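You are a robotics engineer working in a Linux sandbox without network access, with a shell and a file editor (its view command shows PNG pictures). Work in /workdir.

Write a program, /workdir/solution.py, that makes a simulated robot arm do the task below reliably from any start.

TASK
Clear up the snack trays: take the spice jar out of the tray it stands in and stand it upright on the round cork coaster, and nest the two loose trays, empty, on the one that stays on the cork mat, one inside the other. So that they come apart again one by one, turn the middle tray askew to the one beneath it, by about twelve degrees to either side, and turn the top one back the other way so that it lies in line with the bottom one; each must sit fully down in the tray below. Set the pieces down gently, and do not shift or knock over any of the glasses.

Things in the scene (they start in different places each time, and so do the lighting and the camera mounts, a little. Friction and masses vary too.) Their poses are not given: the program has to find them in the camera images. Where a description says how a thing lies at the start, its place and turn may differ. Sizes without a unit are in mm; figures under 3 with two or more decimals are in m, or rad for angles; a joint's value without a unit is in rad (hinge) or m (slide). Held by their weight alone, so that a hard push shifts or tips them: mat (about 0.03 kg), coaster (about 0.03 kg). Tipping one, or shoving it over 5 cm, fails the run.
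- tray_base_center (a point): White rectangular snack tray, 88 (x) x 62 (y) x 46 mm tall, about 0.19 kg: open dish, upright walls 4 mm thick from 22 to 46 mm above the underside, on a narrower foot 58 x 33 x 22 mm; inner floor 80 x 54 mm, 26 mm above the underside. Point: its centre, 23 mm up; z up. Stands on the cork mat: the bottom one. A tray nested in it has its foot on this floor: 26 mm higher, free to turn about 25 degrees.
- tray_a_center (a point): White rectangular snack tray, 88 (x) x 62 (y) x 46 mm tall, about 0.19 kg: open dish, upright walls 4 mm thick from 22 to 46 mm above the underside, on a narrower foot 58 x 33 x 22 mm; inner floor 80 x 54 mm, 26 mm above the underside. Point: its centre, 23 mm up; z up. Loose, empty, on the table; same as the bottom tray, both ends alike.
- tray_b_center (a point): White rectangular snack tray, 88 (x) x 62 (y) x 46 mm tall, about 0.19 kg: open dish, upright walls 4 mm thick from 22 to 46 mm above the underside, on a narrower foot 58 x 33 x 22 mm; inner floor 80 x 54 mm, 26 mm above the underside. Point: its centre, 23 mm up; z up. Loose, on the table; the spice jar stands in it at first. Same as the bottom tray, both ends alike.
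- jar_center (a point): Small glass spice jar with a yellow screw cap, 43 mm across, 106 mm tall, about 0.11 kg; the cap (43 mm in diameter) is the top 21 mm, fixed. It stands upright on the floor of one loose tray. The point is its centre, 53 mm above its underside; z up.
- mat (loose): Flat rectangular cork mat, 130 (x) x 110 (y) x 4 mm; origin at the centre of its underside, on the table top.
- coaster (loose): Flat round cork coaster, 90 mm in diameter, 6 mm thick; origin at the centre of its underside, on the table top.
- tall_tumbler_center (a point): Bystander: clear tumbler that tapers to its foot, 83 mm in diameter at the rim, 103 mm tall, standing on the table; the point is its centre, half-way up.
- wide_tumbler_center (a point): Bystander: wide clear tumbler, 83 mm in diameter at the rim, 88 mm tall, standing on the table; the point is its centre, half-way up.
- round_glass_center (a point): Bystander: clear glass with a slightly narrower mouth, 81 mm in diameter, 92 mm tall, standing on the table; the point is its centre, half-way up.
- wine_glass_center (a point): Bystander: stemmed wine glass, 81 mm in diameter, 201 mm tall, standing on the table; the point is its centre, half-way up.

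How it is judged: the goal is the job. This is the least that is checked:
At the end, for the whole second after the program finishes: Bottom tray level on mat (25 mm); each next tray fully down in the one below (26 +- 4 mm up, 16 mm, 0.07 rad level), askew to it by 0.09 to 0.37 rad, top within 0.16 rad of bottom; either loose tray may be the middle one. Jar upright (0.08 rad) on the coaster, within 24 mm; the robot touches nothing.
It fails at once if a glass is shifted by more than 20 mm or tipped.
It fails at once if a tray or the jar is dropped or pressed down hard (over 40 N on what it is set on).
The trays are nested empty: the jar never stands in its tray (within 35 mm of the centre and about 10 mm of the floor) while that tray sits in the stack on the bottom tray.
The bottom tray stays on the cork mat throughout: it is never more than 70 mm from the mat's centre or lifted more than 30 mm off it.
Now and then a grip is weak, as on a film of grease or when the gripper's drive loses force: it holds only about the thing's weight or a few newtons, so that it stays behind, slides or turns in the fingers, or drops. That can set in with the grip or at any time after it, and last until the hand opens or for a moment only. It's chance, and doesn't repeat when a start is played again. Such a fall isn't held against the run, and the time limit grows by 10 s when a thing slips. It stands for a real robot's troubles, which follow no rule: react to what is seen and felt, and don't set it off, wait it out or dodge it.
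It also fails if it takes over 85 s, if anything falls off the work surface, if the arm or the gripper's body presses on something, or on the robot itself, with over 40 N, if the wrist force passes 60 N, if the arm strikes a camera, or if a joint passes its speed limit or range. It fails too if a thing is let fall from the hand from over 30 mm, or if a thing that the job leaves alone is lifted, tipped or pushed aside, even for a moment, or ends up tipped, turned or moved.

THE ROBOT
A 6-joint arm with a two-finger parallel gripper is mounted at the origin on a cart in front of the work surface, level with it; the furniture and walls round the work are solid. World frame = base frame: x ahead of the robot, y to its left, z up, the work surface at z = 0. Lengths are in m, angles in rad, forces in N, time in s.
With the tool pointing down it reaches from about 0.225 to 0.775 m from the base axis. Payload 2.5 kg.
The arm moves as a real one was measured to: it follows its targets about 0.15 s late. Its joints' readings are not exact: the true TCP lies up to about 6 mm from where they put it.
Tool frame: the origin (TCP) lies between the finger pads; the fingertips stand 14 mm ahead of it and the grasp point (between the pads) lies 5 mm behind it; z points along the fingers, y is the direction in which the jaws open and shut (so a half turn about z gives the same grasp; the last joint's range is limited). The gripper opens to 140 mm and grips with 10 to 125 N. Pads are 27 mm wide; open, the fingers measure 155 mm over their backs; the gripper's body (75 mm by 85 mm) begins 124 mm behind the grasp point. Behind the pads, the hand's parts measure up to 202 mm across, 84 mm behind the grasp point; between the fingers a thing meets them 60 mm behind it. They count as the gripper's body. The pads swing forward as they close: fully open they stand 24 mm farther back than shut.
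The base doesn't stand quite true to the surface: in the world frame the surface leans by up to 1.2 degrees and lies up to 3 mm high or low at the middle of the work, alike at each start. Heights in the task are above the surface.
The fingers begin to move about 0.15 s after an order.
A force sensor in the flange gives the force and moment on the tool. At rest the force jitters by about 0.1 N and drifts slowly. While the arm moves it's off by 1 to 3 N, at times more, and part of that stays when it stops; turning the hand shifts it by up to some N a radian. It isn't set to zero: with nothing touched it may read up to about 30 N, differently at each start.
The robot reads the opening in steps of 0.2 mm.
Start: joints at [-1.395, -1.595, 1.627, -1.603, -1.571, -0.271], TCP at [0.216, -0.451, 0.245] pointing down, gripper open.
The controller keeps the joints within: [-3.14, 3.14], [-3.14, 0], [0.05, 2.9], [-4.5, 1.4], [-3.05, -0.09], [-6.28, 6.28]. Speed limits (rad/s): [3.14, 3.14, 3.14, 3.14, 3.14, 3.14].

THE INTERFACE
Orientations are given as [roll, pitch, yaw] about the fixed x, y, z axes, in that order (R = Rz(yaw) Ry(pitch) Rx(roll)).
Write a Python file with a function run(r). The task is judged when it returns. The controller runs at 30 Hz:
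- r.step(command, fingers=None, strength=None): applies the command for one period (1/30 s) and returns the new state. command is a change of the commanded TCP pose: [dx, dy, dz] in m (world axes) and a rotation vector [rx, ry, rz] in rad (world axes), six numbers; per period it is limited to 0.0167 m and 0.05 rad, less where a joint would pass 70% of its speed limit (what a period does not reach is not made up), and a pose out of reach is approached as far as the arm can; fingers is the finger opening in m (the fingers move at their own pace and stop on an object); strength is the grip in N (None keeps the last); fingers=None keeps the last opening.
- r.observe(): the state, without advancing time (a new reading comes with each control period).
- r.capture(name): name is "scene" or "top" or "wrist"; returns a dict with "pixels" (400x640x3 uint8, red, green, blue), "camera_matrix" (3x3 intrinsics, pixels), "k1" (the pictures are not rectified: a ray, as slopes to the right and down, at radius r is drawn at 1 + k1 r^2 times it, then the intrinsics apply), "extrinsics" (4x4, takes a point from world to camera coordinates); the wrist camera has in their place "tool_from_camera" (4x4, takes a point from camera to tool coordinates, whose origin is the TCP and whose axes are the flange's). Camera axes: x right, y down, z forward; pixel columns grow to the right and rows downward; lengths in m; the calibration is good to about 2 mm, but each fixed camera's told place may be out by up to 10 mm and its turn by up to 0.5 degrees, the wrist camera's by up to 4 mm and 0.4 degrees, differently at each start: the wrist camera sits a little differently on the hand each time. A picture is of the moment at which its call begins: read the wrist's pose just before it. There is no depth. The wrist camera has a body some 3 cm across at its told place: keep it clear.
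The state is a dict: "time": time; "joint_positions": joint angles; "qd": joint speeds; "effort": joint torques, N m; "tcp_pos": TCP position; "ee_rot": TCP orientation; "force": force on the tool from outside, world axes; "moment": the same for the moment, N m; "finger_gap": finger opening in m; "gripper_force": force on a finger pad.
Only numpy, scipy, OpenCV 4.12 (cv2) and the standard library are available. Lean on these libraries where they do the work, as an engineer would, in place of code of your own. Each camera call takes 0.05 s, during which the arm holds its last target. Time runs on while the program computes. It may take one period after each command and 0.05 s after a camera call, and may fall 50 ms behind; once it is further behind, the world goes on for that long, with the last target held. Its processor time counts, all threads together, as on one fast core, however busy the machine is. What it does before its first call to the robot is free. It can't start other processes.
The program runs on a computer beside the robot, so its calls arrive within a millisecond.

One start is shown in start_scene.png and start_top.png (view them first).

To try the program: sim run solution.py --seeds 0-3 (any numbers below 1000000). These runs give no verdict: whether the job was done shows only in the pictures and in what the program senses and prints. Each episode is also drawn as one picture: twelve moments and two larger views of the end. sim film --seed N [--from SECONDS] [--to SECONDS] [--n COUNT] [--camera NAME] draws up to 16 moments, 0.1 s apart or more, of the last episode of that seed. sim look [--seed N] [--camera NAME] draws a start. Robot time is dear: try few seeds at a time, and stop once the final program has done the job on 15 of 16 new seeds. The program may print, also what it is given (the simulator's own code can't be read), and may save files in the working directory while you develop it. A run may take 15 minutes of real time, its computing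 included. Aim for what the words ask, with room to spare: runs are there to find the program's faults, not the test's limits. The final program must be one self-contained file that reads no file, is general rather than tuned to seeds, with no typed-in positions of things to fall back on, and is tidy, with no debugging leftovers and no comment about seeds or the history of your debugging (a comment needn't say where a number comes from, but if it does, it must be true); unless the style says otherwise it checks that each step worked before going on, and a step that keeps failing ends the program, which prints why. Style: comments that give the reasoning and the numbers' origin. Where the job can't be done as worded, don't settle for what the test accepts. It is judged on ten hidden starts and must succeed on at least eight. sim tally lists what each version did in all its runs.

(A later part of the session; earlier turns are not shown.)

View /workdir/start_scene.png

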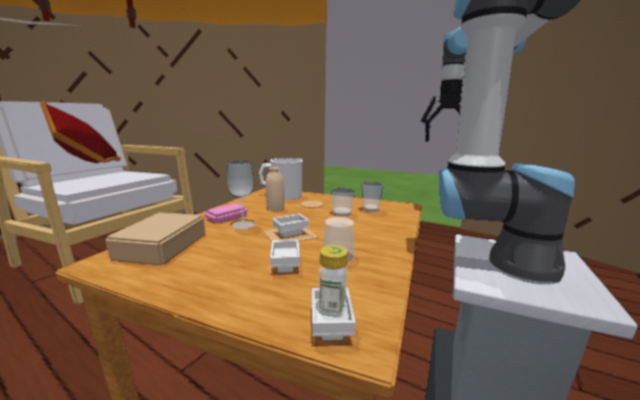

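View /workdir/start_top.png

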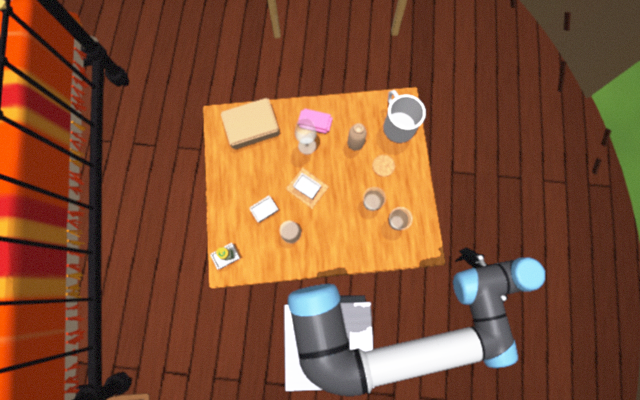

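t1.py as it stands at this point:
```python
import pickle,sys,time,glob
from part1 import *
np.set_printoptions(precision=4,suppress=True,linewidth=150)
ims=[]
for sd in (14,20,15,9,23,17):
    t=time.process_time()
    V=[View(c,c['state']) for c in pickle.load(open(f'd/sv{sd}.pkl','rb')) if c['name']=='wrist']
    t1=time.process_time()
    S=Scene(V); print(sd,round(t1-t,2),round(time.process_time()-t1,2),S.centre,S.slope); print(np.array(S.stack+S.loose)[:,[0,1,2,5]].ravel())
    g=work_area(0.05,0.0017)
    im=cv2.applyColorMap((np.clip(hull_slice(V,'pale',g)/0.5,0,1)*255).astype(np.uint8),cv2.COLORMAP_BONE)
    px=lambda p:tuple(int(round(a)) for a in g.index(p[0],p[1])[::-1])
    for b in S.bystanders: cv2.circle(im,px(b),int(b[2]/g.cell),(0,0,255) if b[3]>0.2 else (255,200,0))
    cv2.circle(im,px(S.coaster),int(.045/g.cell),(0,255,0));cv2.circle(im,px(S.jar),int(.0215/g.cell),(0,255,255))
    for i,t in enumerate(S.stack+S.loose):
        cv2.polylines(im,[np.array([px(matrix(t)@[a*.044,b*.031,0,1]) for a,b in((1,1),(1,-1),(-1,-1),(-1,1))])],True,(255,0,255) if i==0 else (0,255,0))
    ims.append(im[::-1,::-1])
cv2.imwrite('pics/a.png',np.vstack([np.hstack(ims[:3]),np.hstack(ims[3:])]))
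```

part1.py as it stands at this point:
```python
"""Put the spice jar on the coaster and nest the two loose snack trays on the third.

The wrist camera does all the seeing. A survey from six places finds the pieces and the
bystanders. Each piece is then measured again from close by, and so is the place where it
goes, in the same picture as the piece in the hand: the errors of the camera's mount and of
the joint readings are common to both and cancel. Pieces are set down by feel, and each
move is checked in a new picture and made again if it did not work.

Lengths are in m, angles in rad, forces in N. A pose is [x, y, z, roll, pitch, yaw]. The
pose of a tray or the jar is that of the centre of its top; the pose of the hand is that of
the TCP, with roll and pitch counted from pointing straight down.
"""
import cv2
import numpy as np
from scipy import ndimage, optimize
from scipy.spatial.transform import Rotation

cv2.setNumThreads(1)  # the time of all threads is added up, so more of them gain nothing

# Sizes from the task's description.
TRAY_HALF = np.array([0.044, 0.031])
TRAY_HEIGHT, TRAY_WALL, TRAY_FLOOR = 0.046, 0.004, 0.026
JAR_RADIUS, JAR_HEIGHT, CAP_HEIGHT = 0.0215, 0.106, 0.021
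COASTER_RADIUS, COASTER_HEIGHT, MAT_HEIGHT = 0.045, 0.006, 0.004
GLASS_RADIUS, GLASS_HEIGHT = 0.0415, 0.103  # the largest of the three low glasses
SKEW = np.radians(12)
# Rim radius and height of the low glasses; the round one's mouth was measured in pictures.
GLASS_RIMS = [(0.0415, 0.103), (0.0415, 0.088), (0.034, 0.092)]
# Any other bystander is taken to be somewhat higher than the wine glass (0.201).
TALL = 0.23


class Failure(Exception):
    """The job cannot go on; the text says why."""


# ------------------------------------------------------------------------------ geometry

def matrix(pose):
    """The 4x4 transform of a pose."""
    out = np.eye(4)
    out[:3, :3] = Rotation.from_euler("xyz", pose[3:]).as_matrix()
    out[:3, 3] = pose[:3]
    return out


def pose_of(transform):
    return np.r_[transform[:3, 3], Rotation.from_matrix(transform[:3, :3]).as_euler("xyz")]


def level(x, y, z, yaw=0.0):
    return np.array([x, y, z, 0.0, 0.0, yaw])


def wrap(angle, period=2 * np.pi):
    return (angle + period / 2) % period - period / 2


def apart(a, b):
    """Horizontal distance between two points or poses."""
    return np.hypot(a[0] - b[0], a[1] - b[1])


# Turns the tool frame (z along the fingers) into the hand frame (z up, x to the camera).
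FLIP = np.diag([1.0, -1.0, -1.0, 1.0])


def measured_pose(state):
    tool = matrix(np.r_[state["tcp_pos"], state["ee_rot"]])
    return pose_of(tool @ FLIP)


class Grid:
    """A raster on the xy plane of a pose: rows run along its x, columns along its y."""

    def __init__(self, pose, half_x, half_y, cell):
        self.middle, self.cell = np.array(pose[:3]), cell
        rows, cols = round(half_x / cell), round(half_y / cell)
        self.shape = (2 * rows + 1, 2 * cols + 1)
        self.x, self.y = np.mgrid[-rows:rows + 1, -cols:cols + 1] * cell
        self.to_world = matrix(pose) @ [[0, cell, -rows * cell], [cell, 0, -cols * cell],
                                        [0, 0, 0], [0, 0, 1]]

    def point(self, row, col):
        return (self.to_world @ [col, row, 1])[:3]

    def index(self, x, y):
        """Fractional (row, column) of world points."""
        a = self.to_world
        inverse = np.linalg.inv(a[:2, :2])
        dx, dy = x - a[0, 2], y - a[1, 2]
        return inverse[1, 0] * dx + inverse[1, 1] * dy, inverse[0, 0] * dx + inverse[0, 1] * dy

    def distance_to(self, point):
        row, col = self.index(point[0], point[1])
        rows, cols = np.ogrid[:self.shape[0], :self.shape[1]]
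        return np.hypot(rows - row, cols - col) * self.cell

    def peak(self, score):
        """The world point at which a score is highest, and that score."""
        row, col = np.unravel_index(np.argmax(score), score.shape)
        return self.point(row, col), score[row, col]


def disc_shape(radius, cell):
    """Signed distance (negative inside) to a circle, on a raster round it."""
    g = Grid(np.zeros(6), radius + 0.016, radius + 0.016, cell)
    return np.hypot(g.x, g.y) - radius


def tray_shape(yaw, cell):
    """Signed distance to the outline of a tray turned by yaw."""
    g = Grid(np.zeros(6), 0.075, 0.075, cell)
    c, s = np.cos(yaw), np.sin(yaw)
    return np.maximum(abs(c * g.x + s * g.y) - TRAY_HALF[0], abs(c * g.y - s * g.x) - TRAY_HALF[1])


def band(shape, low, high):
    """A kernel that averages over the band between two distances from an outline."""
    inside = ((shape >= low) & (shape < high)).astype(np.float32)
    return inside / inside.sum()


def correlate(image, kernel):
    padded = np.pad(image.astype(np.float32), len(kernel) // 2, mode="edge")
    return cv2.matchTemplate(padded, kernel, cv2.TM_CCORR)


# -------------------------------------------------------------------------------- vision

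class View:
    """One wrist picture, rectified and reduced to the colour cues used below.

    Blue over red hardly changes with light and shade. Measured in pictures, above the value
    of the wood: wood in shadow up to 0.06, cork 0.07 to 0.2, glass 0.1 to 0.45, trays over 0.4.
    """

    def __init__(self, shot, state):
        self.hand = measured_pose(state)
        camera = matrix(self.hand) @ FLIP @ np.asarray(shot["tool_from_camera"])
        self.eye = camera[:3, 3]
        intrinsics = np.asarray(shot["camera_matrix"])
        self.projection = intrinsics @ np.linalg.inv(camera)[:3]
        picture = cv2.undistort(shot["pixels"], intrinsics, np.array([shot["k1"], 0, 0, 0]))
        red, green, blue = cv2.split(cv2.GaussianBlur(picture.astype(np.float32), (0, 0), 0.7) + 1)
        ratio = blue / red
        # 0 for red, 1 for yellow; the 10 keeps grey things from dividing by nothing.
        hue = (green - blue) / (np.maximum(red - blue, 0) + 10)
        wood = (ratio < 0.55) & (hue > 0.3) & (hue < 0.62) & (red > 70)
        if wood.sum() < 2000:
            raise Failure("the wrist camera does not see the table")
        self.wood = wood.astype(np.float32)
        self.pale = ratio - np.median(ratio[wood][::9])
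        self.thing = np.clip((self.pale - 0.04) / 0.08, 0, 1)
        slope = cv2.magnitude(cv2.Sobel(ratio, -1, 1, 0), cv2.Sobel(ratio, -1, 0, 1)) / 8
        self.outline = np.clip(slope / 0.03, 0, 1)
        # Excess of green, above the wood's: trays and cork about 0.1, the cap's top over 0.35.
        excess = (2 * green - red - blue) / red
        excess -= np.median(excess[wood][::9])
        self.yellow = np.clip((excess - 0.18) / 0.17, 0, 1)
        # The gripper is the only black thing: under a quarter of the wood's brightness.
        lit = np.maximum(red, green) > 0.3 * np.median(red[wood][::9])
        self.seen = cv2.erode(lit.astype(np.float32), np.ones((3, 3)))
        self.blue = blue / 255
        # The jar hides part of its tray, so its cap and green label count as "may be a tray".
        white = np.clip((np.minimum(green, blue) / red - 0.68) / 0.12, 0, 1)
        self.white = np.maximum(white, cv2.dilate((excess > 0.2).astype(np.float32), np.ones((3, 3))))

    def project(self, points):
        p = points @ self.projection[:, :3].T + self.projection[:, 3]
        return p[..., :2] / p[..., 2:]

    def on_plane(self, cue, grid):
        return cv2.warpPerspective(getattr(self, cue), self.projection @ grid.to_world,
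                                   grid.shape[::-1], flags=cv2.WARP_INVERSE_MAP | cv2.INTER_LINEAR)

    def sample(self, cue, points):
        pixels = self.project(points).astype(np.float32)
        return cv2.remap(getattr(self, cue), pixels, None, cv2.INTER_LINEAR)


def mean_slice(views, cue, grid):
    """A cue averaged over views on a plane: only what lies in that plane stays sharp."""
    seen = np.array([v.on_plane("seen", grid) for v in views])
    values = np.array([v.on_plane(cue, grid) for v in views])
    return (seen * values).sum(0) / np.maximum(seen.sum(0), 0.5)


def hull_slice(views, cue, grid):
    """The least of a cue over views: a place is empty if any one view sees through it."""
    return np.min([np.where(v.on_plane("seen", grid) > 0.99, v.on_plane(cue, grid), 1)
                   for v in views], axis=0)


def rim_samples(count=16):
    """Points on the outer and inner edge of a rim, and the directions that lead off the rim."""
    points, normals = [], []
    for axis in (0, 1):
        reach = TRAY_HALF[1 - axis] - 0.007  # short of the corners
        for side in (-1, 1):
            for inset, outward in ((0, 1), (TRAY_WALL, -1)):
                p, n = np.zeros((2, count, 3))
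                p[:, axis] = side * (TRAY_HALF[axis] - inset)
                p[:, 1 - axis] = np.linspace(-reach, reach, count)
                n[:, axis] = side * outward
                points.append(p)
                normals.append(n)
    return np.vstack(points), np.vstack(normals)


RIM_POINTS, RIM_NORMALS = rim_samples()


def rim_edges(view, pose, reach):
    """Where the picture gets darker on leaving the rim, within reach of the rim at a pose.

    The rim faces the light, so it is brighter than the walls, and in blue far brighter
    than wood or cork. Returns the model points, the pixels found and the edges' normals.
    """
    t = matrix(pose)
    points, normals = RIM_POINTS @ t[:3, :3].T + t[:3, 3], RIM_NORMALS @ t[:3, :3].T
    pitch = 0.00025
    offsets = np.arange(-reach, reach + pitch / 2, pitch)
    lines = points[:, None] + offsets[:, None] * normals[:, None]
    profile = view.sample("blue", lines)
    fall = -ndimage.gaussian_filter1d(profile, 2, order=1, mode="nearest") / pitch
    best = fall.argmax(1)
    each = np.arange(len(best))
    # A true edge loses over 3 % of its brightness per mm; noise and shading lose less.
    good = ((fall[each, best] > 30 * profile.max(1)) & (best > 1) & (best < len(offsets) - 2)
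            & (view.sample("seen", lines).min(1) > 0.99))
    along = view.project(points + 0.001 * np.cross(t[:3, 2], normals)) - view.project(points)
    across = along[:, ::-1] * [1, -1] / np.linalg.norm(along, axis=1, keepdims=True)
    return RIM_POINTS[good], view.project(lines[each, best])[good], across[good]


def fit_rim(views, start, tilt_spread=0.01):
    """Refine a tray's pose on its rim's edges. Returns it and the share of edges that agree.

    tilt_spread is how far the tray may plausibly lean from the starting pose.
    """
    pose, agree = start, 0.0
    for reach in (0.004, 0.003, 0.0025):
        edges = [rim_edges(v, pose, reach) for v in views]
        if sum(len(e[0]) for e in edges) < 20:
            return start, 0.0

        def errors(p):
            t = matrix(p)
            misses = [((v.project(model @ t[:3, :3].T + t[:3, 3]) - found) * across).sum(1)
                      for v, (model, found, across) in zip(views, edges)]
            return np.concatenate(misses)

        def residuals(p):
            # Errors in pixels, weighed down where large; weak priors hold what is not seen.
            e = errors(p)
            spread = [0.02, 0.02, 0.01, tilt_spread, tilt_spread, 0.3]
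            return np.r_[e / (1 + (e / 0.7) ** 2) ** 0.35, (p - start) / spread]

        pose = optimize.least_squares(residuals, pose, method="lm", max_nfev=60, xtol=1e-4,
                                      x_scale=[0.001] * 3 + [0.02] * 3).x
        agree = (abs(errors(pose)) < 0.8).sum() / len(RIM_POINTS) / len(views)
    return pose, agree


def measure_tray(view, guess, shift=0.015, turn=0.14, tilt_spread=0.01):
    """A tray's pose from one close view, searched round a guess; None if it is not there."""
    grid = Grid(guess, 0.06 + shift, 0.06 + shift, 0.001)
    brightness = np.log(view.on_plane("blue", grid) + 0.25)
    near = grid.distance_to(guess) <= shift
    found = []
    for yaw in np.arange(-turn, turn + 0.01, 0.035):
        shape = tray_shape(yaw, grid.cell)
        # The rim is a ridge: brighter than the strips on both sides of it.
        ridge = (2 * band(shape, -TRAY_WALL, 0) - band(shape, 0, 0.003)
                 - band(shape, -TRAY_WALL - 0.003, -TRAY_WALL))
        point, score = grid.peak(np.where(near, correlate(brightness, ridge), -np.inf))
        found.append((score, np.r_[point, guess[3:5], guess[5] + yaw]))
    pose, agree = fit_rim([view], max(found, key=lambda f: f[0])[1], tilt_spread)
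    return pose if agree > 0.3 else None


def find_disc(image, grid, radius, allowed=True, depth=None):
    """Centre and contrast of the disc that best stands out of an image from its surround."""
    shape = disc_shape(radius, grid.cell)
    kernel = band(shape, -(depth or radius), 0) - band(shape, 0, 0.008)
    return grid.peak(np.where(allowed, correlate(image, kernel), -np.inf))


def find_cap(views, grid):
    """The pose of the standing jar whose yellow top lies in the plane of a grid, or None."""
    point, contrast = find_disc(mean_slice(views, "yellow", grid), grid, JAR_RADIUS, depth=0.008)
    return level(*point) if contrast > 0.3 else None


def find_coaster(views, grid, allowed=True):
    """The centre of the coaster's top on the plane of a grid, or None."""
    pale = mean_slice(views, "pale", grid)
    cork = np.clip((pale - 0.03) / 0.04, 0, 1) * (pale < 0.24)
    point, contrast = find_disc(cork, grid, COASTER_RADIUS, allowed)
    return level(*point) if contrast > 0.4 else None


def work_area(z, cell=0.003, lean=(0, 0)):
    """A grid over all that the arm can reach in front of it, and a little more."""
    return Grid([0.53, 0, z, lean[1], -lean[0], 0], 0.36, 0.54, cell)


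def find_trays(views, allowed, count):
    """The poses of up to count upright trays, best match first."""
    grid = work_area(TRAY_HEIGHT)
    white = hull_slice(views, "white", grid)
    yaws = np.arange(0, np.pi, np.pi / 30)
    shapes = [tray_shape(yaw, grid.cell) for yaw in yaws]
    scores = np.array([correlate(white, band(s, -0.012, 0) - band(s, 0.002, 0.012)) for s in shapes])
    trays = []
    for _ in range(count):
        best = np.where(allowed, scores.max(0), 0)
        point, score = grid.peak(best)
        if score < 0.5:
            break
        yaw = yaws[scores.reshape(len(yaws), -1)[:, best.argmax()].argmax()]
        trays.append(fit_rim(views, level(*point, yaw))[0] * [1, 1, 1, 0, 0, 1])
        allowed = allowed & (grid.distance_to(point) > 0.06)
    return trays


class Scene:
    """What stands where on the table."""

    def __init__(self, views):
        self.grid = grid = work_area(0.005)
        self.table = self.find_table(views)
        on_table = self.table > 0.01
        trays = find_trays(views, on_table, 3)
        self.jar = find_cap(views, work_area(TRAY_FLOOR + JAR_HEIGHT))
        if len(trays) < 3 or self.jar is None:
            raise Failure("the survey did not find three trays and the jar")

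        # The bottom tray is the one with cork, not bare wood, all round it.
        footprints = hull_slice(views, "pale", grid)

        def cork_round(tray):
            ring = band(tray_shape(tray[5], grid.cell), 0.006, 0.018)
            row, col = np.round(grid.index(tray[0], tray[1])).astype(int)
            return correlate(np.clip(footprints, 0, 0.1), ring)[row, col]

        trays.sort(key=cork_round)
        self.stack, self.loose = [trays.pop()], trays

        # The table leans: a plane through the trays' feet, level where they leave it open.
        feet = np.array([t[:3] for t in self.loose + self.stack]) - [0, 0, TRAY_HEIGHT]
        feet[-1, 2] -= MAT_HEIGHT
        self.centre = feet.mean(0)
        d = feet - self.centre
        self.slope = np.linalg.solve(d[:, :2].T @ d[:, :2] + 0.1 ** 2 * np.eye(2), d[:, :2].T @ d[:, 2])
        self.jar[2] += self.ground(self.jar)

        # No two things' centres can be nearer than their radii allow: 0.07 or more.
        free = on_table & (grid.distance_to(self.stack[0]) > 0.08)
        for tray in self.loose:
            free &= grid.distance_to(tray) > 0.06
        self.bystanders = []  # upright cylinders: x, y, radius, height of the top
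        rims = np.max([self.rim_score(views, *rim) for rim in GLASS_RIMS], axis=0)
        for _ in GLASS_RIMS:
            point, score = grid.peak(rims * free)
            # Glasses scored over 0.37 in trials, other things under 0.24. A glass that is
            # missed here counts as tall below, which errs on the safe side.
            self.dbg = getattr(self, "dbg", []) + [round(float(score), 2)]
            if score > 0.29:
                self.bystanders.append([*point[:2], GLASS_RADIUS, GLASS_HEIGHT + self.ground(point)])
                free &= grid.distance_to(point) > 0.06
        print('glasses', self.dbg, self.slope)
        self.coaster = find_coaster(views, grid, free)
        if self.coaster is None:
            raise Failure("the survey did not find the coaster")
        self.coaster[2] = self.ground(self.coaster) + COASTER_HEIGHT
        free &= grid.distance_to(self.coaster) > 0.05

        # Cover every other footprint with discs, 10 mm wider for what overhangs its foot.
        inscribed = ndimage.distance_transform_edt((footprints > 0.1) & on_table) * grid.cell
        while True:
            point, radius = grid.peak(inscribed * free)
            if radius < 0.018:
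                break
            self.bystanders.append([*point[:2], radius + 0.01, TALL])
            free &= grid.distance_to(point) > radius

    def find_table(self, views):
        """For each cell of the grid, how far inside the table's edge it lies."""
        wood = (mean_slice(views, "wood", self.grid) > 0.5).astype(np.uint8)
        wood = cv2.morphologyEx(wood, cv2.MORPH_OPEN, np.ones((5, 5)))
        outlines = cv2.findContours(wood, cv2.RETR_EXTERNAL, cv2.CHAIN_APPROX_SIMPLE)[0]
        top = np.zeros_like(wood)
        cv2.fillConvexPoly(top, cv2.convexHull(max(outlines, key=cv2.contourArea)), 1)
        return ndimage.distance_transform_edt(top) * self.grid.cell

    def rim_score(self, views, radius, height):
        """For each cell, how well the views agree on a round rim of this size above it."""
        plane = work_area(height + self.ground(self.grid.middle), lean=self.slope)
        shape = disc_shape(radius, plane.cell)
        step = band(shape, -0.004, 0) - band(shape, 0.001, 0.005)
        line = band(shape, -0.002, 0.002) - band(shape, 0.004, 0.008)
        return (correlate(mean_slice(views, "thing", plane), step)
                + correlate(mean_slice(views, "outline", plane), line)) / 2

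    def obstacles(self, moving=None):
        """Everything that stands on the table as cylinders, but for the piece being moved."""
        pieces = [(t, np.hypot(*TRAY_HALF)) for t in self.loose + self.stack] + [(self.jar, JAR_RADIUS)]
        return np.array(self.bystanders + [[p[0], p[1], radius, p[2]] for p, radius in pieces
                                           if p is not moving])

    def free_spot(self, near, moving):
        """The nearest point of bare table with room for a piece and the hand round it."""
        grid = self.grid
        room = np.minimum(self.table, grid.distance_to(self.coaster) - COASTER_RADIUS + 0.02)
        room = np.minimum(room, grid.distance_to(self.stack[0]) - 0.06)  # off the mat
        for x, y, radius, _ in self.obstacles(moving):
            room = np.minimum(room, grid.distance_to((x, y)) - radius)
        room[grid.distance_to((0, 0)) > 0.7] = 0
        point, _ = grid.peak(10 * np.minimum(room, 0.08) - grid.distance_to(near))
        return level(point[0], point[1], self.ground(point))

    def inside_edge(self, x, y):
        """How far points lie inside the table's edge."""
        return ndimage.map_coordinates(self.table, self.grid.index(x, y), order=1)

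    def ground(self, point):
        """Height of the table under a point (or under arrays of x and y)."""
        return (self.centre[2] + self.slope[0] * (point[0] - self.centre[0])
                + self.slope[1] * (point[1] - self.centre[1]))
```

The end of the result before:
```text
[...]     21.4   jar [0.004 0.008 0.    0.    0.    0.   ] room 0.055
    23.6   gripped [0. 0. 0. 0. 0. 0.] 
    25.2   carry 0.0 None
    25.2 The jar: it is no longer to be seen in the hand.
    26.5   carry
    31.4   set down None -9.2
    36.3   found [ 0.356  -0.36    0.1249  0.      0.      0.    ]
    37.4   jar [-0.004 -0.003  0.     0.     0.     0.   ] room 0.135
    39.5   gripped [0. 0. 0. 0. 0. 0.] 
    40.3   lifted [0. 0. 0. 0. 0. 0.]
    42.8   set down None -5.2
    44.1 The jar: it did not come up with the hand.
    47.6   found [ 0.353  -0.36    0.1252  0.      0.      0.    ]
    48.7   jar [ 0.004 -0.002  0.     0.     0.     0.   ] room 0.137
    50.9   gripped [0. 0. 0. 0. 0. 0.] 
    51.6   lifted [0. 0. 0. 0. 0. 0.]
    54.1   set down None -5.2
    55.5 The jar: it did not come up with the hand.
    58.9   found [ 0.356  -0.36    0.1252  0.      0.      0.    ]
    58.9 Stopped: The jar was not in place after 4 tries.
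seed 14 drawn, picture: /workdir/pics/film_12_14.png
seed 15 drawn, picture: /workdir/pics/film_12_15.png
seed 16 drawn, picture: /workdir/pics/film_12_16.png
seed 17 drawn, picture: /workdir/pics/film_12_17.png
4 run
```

```bash
cd /workdir; python3 - <<'E'
import pickle,cv2,numpy as np
from part1 import *
ims=[]
for sd,ts in ((16,(10,12.1,18.7,23.7,27.3)),(17,(10,12.2,13,25.1,40.2)),(14,(10,15.2,19,36.1,39.7))):
    caps,log=pickle.load(open(f'd/r{sd}.pkl','rb'))
    r1=[];r2=[]
    for t in ts:
        c=min(caps,key=lambda c:abs(c['state']['time']-t));v=View(c,c['state'])
        s=np.s_[90:330,200:440]
        r1.append(c['pixels'][s][...,::-1]); r2.append((np.dstack([v.seen*.3,v.yellow,v.thing*.6])[s]*255).astype(np.uint8))
    ims+=[np.hstack(r1),np.hstack(r2)]
cv2.imwrite('pics/a.png',cv2.resize(np.vstack(ims),None,fx=1.3,fy=1.3))
E
```

View /workdir/pics/a.png

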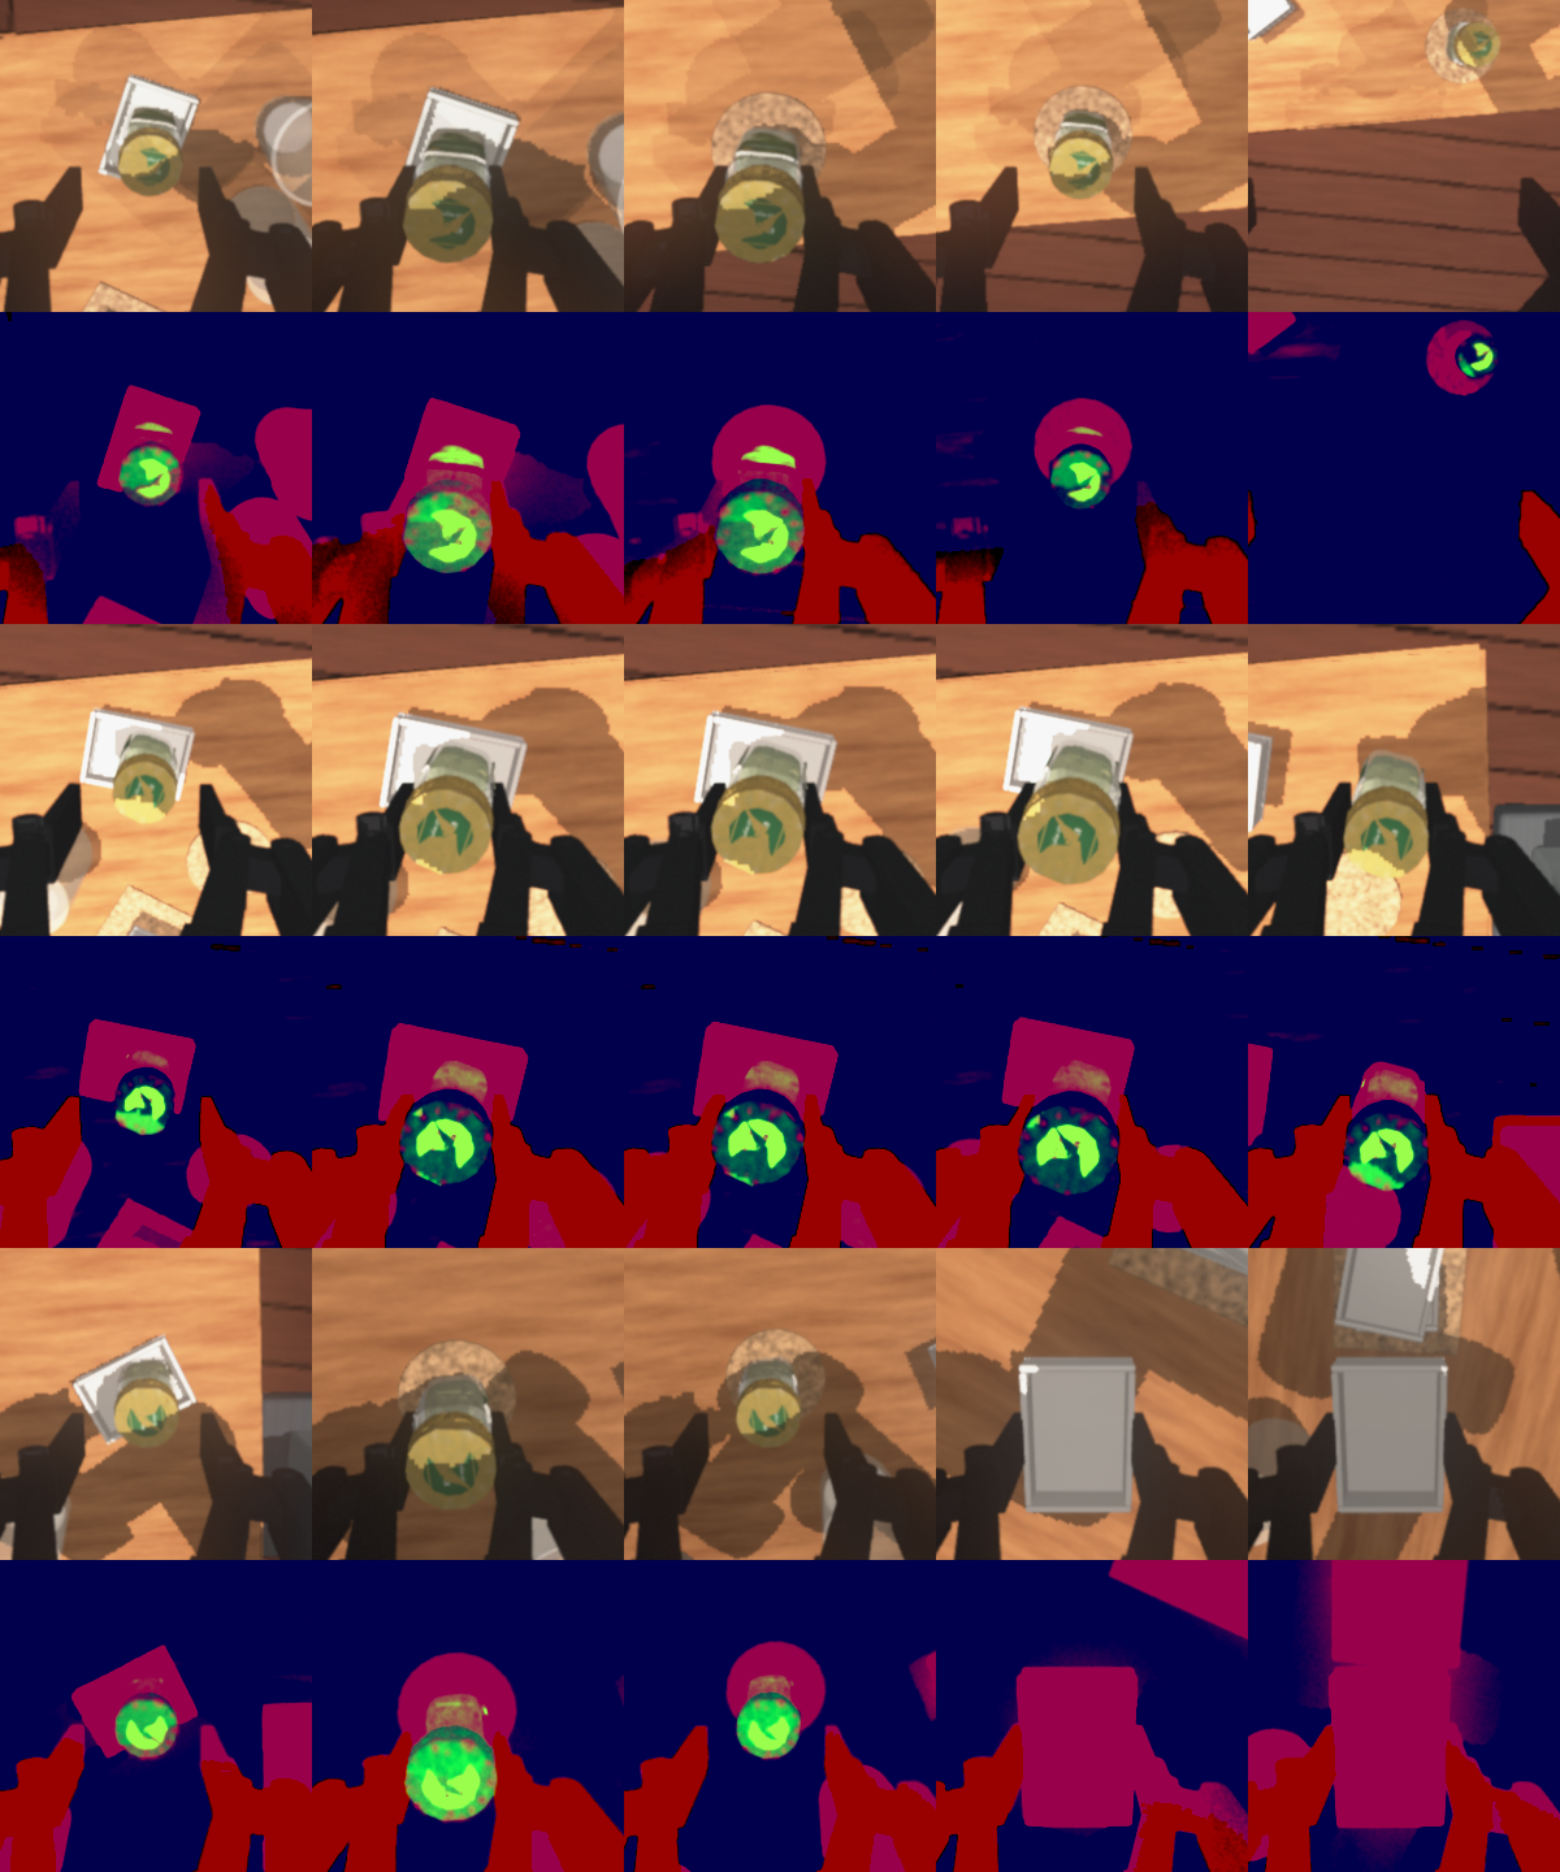

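```bash
cd /workdir; python3 - <<'E'
s=open('part1.py').read()
s=s.replace('''        # Excess of green, above the wood's: trays and cork about 0.1, the cap's top over 0.35.
        excess = (2 * green - red - blue) / red
        excess -= np.median(excess[wood][::9])
        self.yellow = np.clip((excess - 0.18) / 0.17, 0, 1)
        # The gripper is the only black thing: under a quarter of the wood's brightness.
        lit = np.maximum(red, green) > 0.3 * np.median(red[wood][::9])
''','''        # Excess of green: wood, cork and trays stay under about 0.12, the cap's top is over 0.2.
        excess = (2 * green - red - blue) / red
        self.yellow = np.clip((excess - 0.1) / 0.13, 0, 1)
        # The black gripper fills part of the lower half. Even under glare it has at most a
        # third of the lit wood's brightness, whereas wood in shadow has half.
        lit = np.maximum(red, green) > 0.36 * np.percentile(red[wood][::9], 80)
        lit[:len(lit) // 2] = True
        lit &= picture.any(axis=2)
''').replace("(excess > 0.2).astype","(excess > 0.14).astype")
open('part1.py','w').write(s)
E
cat > t5.py <<'E'
import pickle,cv2,numpy as np,sys
exec(open('part1.py').read());exec(open('part2.py').read());exec(open('part3.py').read())
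np.set_printoptions(precision=4,suppress=True,linewidth=170)
ims=[]
for sd,t,g in ((14,20.4,None),(14,22.8,0),(14,27.6,0),(14,31.8,.076),(14,33.7,None),(14,36.1,0),(14,39.7,0),(14,44.3,.102)):
    caps,log=pickle.load(open(f'd/r{sd}.pkl','rb'))
    c=min(caps,key=lambda c:abs(c['state']['time']-t));v=View(c,c['state'])
    guess=level(*v.hand[:2],v.hand[2]+.008 if g==0 else g or .05,v.hand[5])
    p=measure_tray(v,guess,tilt_spread=.01 if g is None else .1); print(p-guess,fit_rim([v],p,.1)[1])
    im=cv2.undistort(c['pixels'],c['camera_matrix'],np.array([c['k1'],0,0,0]))
    u=v.project(p[:3]).astype(int);k=3
    m=cv2.resize(im[u[1]-80:u[1]+80,u[0]-80:u[0]+80,::-1],None,fx=k,fy=k,interpolation=cv2.INTER_CUBIC)
    T=matrix(p);f=lambda q:tuple(np.round((q-u+80+.5)*k-.5).astype(int))
    for q in v.project(RIM_POINTS@T[:3,:3].T+T[:3,3]): cv2.circle(m,f(q),1,(255,0,0),-1)
    for q in rim_edges(v,p,.0025)[1]: cv2.circle(m,f(q),1,(0,0,255),-1)
    ims.append(m)
cv2.imwrite('pics/a.png',np.vstack([np.hstack(ims[:4]),np.hstack(ims[4:])]))
E
python3 t5.py
```

View /workdir/pics/a.png

```text
[-0.0016 -0.0011  0.0064  0.0027 -0.0013 -0.0011] 0.890625
[-0.0002  0.0009 -0.0021  0.0339  0.0031 -0.0017] 0.890625
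[ 0.0014 -0.0009 -0.0002  0.0234  0.0187  0.002 ] 0.6328125
[-0.0008  0.0005  0.005  -0.0136 -0.0439 -0.0047] 0.765625
[-0.0017 -0.0067  0.0011  0.0003  0.0065 -0.009 ] 0.859375
[-0.0002 -0.0015 -0.0029 -0.0048  0.0722  0.0031] 0.5859375
[ 0.0014 -0.0007 -0.0024 -0.0005  0.0684  0.004 ] 0.609375
[-0.0021 -0.0004  0.0049  0.0133 -0.0455 -0.0061] 0.765625
```

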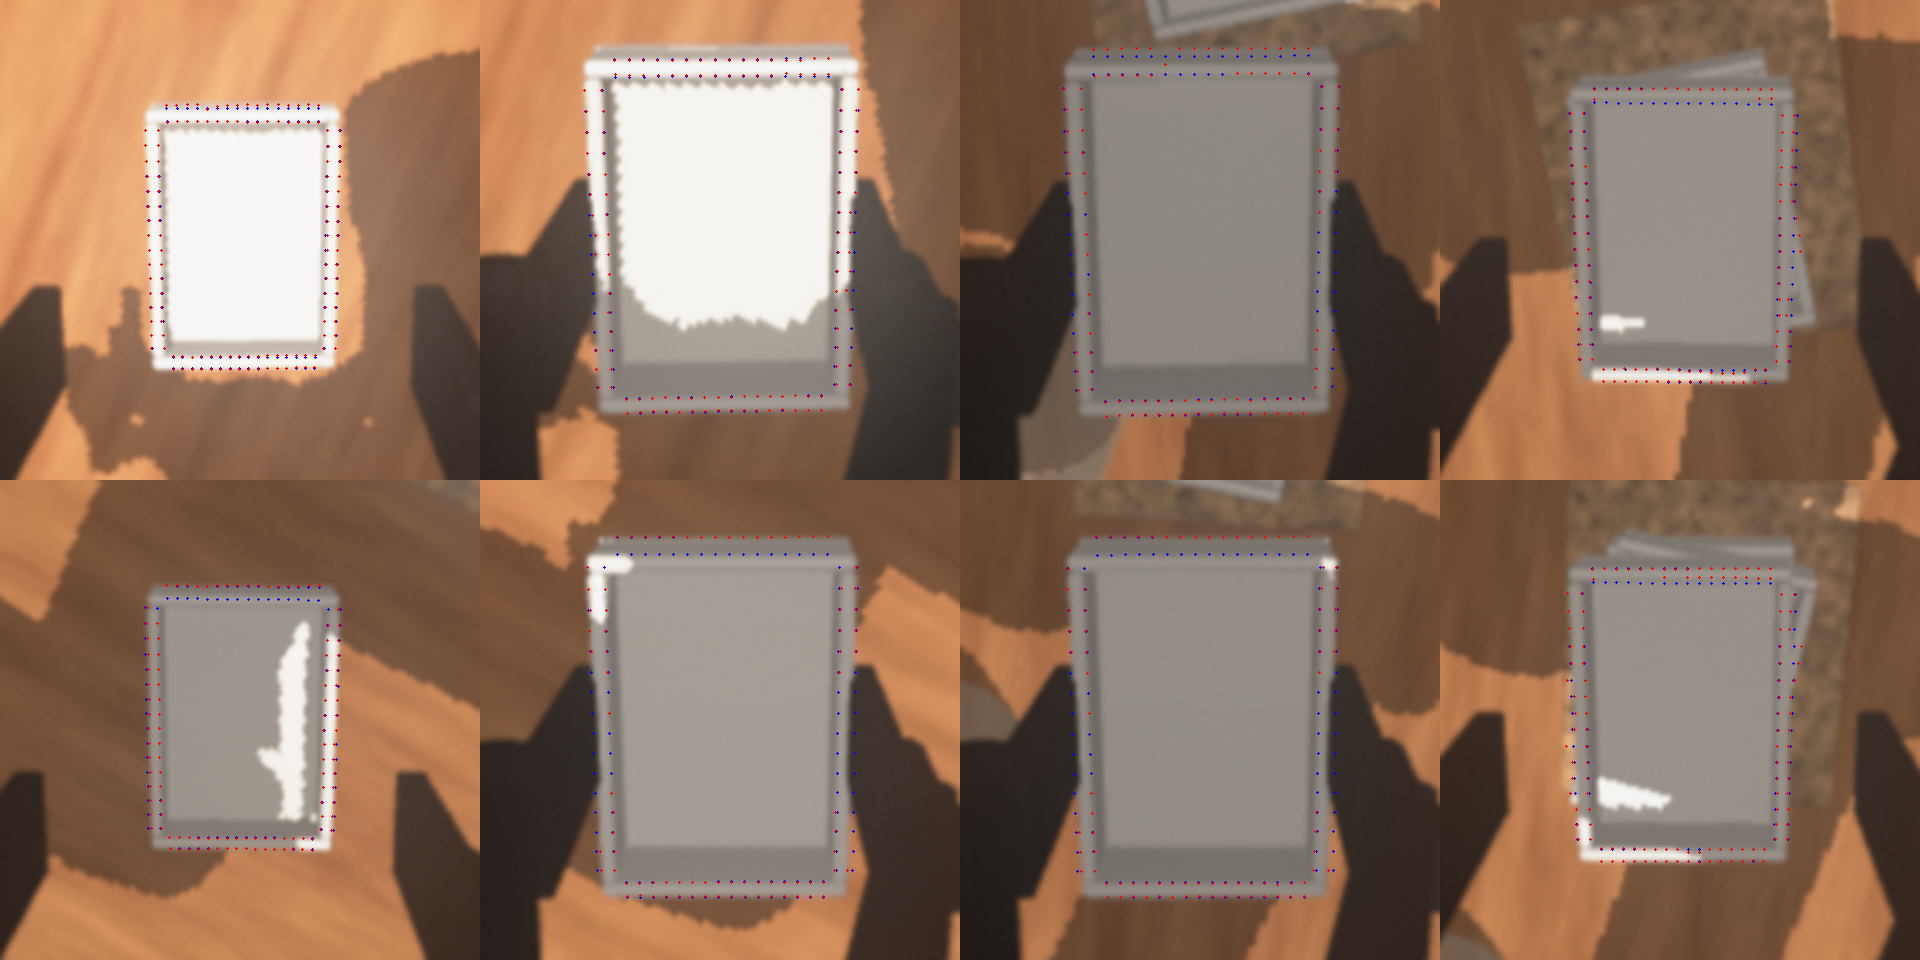

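```bash
cd /workdir; python3 - <<'E'
s=open('part1.py').read()
s=s.replace('''        self.pale = ratio - np.median(ratio[wood][::9])
''','''        self.pale = ratio - np.median(ratio[wood][::9])
        # Nil on wood in light and shade alike, and in proportion to brightness on a tray.
        self.bright = self.pale * red / 255
''').replace("        self.blue = blue / 255\n","")
a=s.index("def rim_samples"); b=s.index("def fit_rim")
s=s[:a]+'''def rim_samples(count=16):
    """Points on the rim's outer and inner edge, the directions off the rim, and which are outer."""
    points, normals, outer = [], [], []
    for axis in (0, 1):
        reach = TRAY_HALF[1 - axis] - 0.007  # short of the corners
        for side in (-1, 1):
            for inset, outward in ((0, 1), (TRAY_WALL, -1)):
                p, n = np.zeros((2, count, 3))
                p[:, axis] = side * (TRAY_HALF[axis] - inset)
                p[:, 1 - axis] = np.linspace(-reach, reach, count)
                n[:, axis] = side * outward
                points.append(p)
                normals.append(n)
                outer += [inset == 0] * count
    return np.vstack(points), np.vstack(normals), np.array(outer)


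RIM_POINTS, RIM_NORMALS, RIM_OUTER = rim_samples()


def rim_edges(view, pose, reach):
    """Where the picture gets darker on leaving the rim, within reach of the rim at a pose.

    The rim faces the light, so it is brighter than the inner walls and the surroundings.
    Returns the model points, the pixels found for them and the edges' normals.
    """
    t = matrix(pose)
    # Where the camera sees a wall from outside, the clear edge is the wall's lower one.
    eye = np.linalg.solve(t, np.r_[view.eye, 1])[:3]
    facing = RIM_OUTER & (((eye - RIM_POINTS) * RIM_NORMALS).sum(1) > 0)
    model = RIM_POINTS - np.outer(facing, [0, 0, WALL_HEIGHT])
    points, normals = model @ t[:3, :3].T + t[:3, 3], RIM_NORMALS @ t[:3, :3].T
    pitch = 0.00025
    offsets = np.arange(-reach, reach + pitch / 2, pitch)
    lines = points[:, None] + offsets[:, None] * normals[:, None]
    profile = view.sample("bright", lines)
    # The share of brightness lost per mm. A true edge loses over 3 %; noise loses less.
    fall = (-ndimage.gaussian_filter1d(profile, 2, order=1, mode="nearest") * 0.001 / pitch
            / np.maximum(profile.max(1, keepdims=True), 0.15))
    peaks = (fall > 0.03) & (fall == ndimage.maximum_filter1d(fall, 7, mode="nearest"))
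    peaks[:, :2] = peaks[:, -2:] = False
    # Of two edges within reach, favour the nearer.
    best = (peaks * np.sqrt(abs(fall)) * np.exp(-2 * (offsets / reach) ** 2)).argmax(1)
    good = peaks.any(1) & (view.sample("seen", lines).min(1) > 0.99)
    along = view.project(points + 0.001 * np.cross(t[:3, 2], normals)) - view.project(points)
    across = along[:, ::-1] * [1, -1] / np.linalg.norm(along, axis=1, keepdims=True)
    return model[good], view.project(lines[np.arange(len(best)), best])[good], across[good]


'''+s[b:]
s=s.replace("TRAY_HEIGHT, TRAY_WALL, TRAY_FLOOR = 0.046, 0.004, 0.026","TRAY_HEIGHT, TRAY_WALL, TRAY_FLOOR, WALL_HEIGHT = 0.046, 0.004, 0.026, 0.024")
s=s.replace('np.log(view.on_plane("blue", grid) + 0.25)','np.log(np.maximum(view.on_plane("bright", grid), 0) + 0.2)')
s=s.replace("for reach in (0.004, 0.003, 0.0025):","for reach in (0.006, 0.004, 0.0025):")
open('part1.py','w').write(s)
E
python3 t5.py; cat > t6.py <<'E'
import pickle,cv2,numpy as np,sys,time
exec(open('part1.py').read());exec(open('part2.py').read());exec(open('part3.py').read())
np.set_printoptions(precision=1,suppress=True,linewidth=170)
import builtins
for sd in sys.argv[1:]:
    caps,log=pickle.load(open(f'd/r{sd}.pkl','rb'))
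    out=[];J=[];L=None
    for c in caps[6:]:
        gap=c['state']['finger_gap']
        if c['state']['gripper_force']<5:
            L=None
            if out: o=np.array(out); print(sd,'tray',len(o),'mean',o.mean(0),'ptp',np.ptp(o,axis=0),'t',round(dt,3)); out=[]
            if J: print(sd,'jar',*J); J=[]
            continue
        t=time.process_time();v=View(c,c['state'])
        if gap<.05:
            L=L or JarLoad(None); ok=L.sight(v); J.append(round((L.held[2]-L.gripped[2])*1e3,1) if ok else None)
        else:
            L=L or TrayLoad(None,int(gap>.075)); ok=L.sight(v)
            if ok: out.append(L.dbg*1e3)
            else: print('miss')
        dt=time.process_time()-t
E
python3 t6.py 1 14 15 16 17; python3 t1.py
```

```bash
cd /workdir; sleep 25; python3 t5.py >/dev/null
```

View /workdir/pics/a.png

```text
[-0.001  -0.0009  0.0049  0.0028  0.005  -0.0003] 1.0
[-0.0004  0.0008 -0.0024  0.032   0.0183 -0.0006] 0.890625
[ 0.0005 -0.0008 -0.0024  0.0248  0.045   0.0026] 0.7890625
[ 0.0005  0.0006  0.0056 -0.0175 -0.007   0.0003] 0.6875
[-0.0031 -0.0048 -0.004   0.0011  0.0004 -0.0096] 0.875
[-0.0018  0.0012 -0.006   0.007   0.0235 -0.0003] 0.75
[-0.0028 -0.0016 -0.0054  0.012  -0.0341 -0.0042] 0.6796875
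[-0.0007 -0.0002  0.0064  0.0068 -0.0164 -0.0048] 0.75
1 jar 0.0 -0.0 -4.8
1 tray 2 mean [  0.4   2.7  -0.3 -28.7   1.9   5.1] ptp [0.1 0.  0.1 3.5 3.6 1.5] t 0.082
1 tray 2 mean [  1.1   2.7  -0.1 -26.1  21.6   5.6] ptp [ 0.5  0.   0.2 27.6  2.2  0.8] t 0.072
14 jar -0.0 -0.0 0.0 -0.0 -1.5 -1.5 -1.5 -1.5 -1.5
14 tray 16 mean [ 0.2 -0.9 -2.3 29.5 16.6 -0.1] ptp [ 2.   0.1  2.2 15.6 75.3  7.2] t 0.086
14 tray 13 mean [-2.1 -0.8 -6.   7.5 10.8  0.3] ptp [ 1.7  0.2  2.7 11.5 53.5  4.8] t 0.081
15 jar 0.0 -0.0 0.0 0.0 -1.6 -1.6 -1.6 -1.6 -1.6
15 tray 11 mean [  1.9   3.6  -0.2 -34.2  19.1   1.8] ptp [ 0.9  0.1  0.9 39.6 20.9  6.4] t 0.071
15 tray 18 mean [ 2.3  3.6 -0.9 27.3 48.4  2.4] ptp [ 0.8  0.3  2.1 11.6 31.2  5.9] t 0.08
16 jar -0.0 0.0 0.0 0.0 1.5 0.0 -1.5 0.0 0.0 0.0 0.0 0.0 0.0 -1.5 -1.5 -1.5 0.0 0.0
17 jar 0.0 0.0
17 jar 0.0 0.0 0.0 0.0 -0.0 0.0
17 jar 0.0 0.0
17 jar 0.0 -1.6
glasses [0.59, 0.5, 0.43] [-0.0095 -0.0121]
14 0.2 0.78 [0.5712 0.0143 0.0007] [-0.0095 -0.0121]
[ 0.653   0.0959  0.0484  0.2564  0.3977 -0.3057  0.0526  0.4692  0.6629  0.2525  0.0431  2.1782]
glasses [0.72, 0.41, 0.35] [ 0.0087 -0.0159]
20 0.16 0.56 [ 0.5246 -0.0354  0.0016] [ 0.0087 -0.0159]
[ 0.4632 -0.0353  0.0502  0.4122  0.5436  0.2467  0.0434  0.3694  0.567  -0.3176  0.0532  0.1719]
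glasses [0.72, 0.54, 0.5] [ 0.0081 -0.0193]
15 0.13 0.44 [0.5199 0.0788 0.0005] [ 0.0081 -0.0193]
[ 0.5176  0.1473  0.0485  2.861   0.3637  0.2888  0.0413  2.8745  0.6785 -0.1998  0.0537  0.3619]
glasses [0.7, 0.53, 0.45] [ 0.0036 -0.0156]
9 0.12 0.4 [ 0.4772  0.2617 -0.0066] [ 0.0036 -0.0156]
[0.4891 0.0499 0.0473 0.7569 0.4111 0.3741 0.037  1.656  0.5316 0.3612 0.0381 0.0862]
glasses [0.58, 0.53, 0.45] [-0.0059 -0.0107]
23 0.12 0.39 [ 0.551  -0.0443  0.0027] [-0.0059 -0.0107]
[ 0.5973  0.0225  0.0513  2.4292  0.3857 -0.3735  0.0535  2.2046  0.67    0.2182  0.0452  0.2723]
glasses [0.51, 0.51, 0.5] [ 0.0011 -0.0204]
17 0.11 0.42 [ 0.4523 -0.0707  0.0026] [ 0.0011 -0.0204]
[ 0.4678 -0.1404  0.0527  2.647   0.4028  0.3015  0.0411  0.224   0.4865 -0.3731  0.056   2.9388]
```

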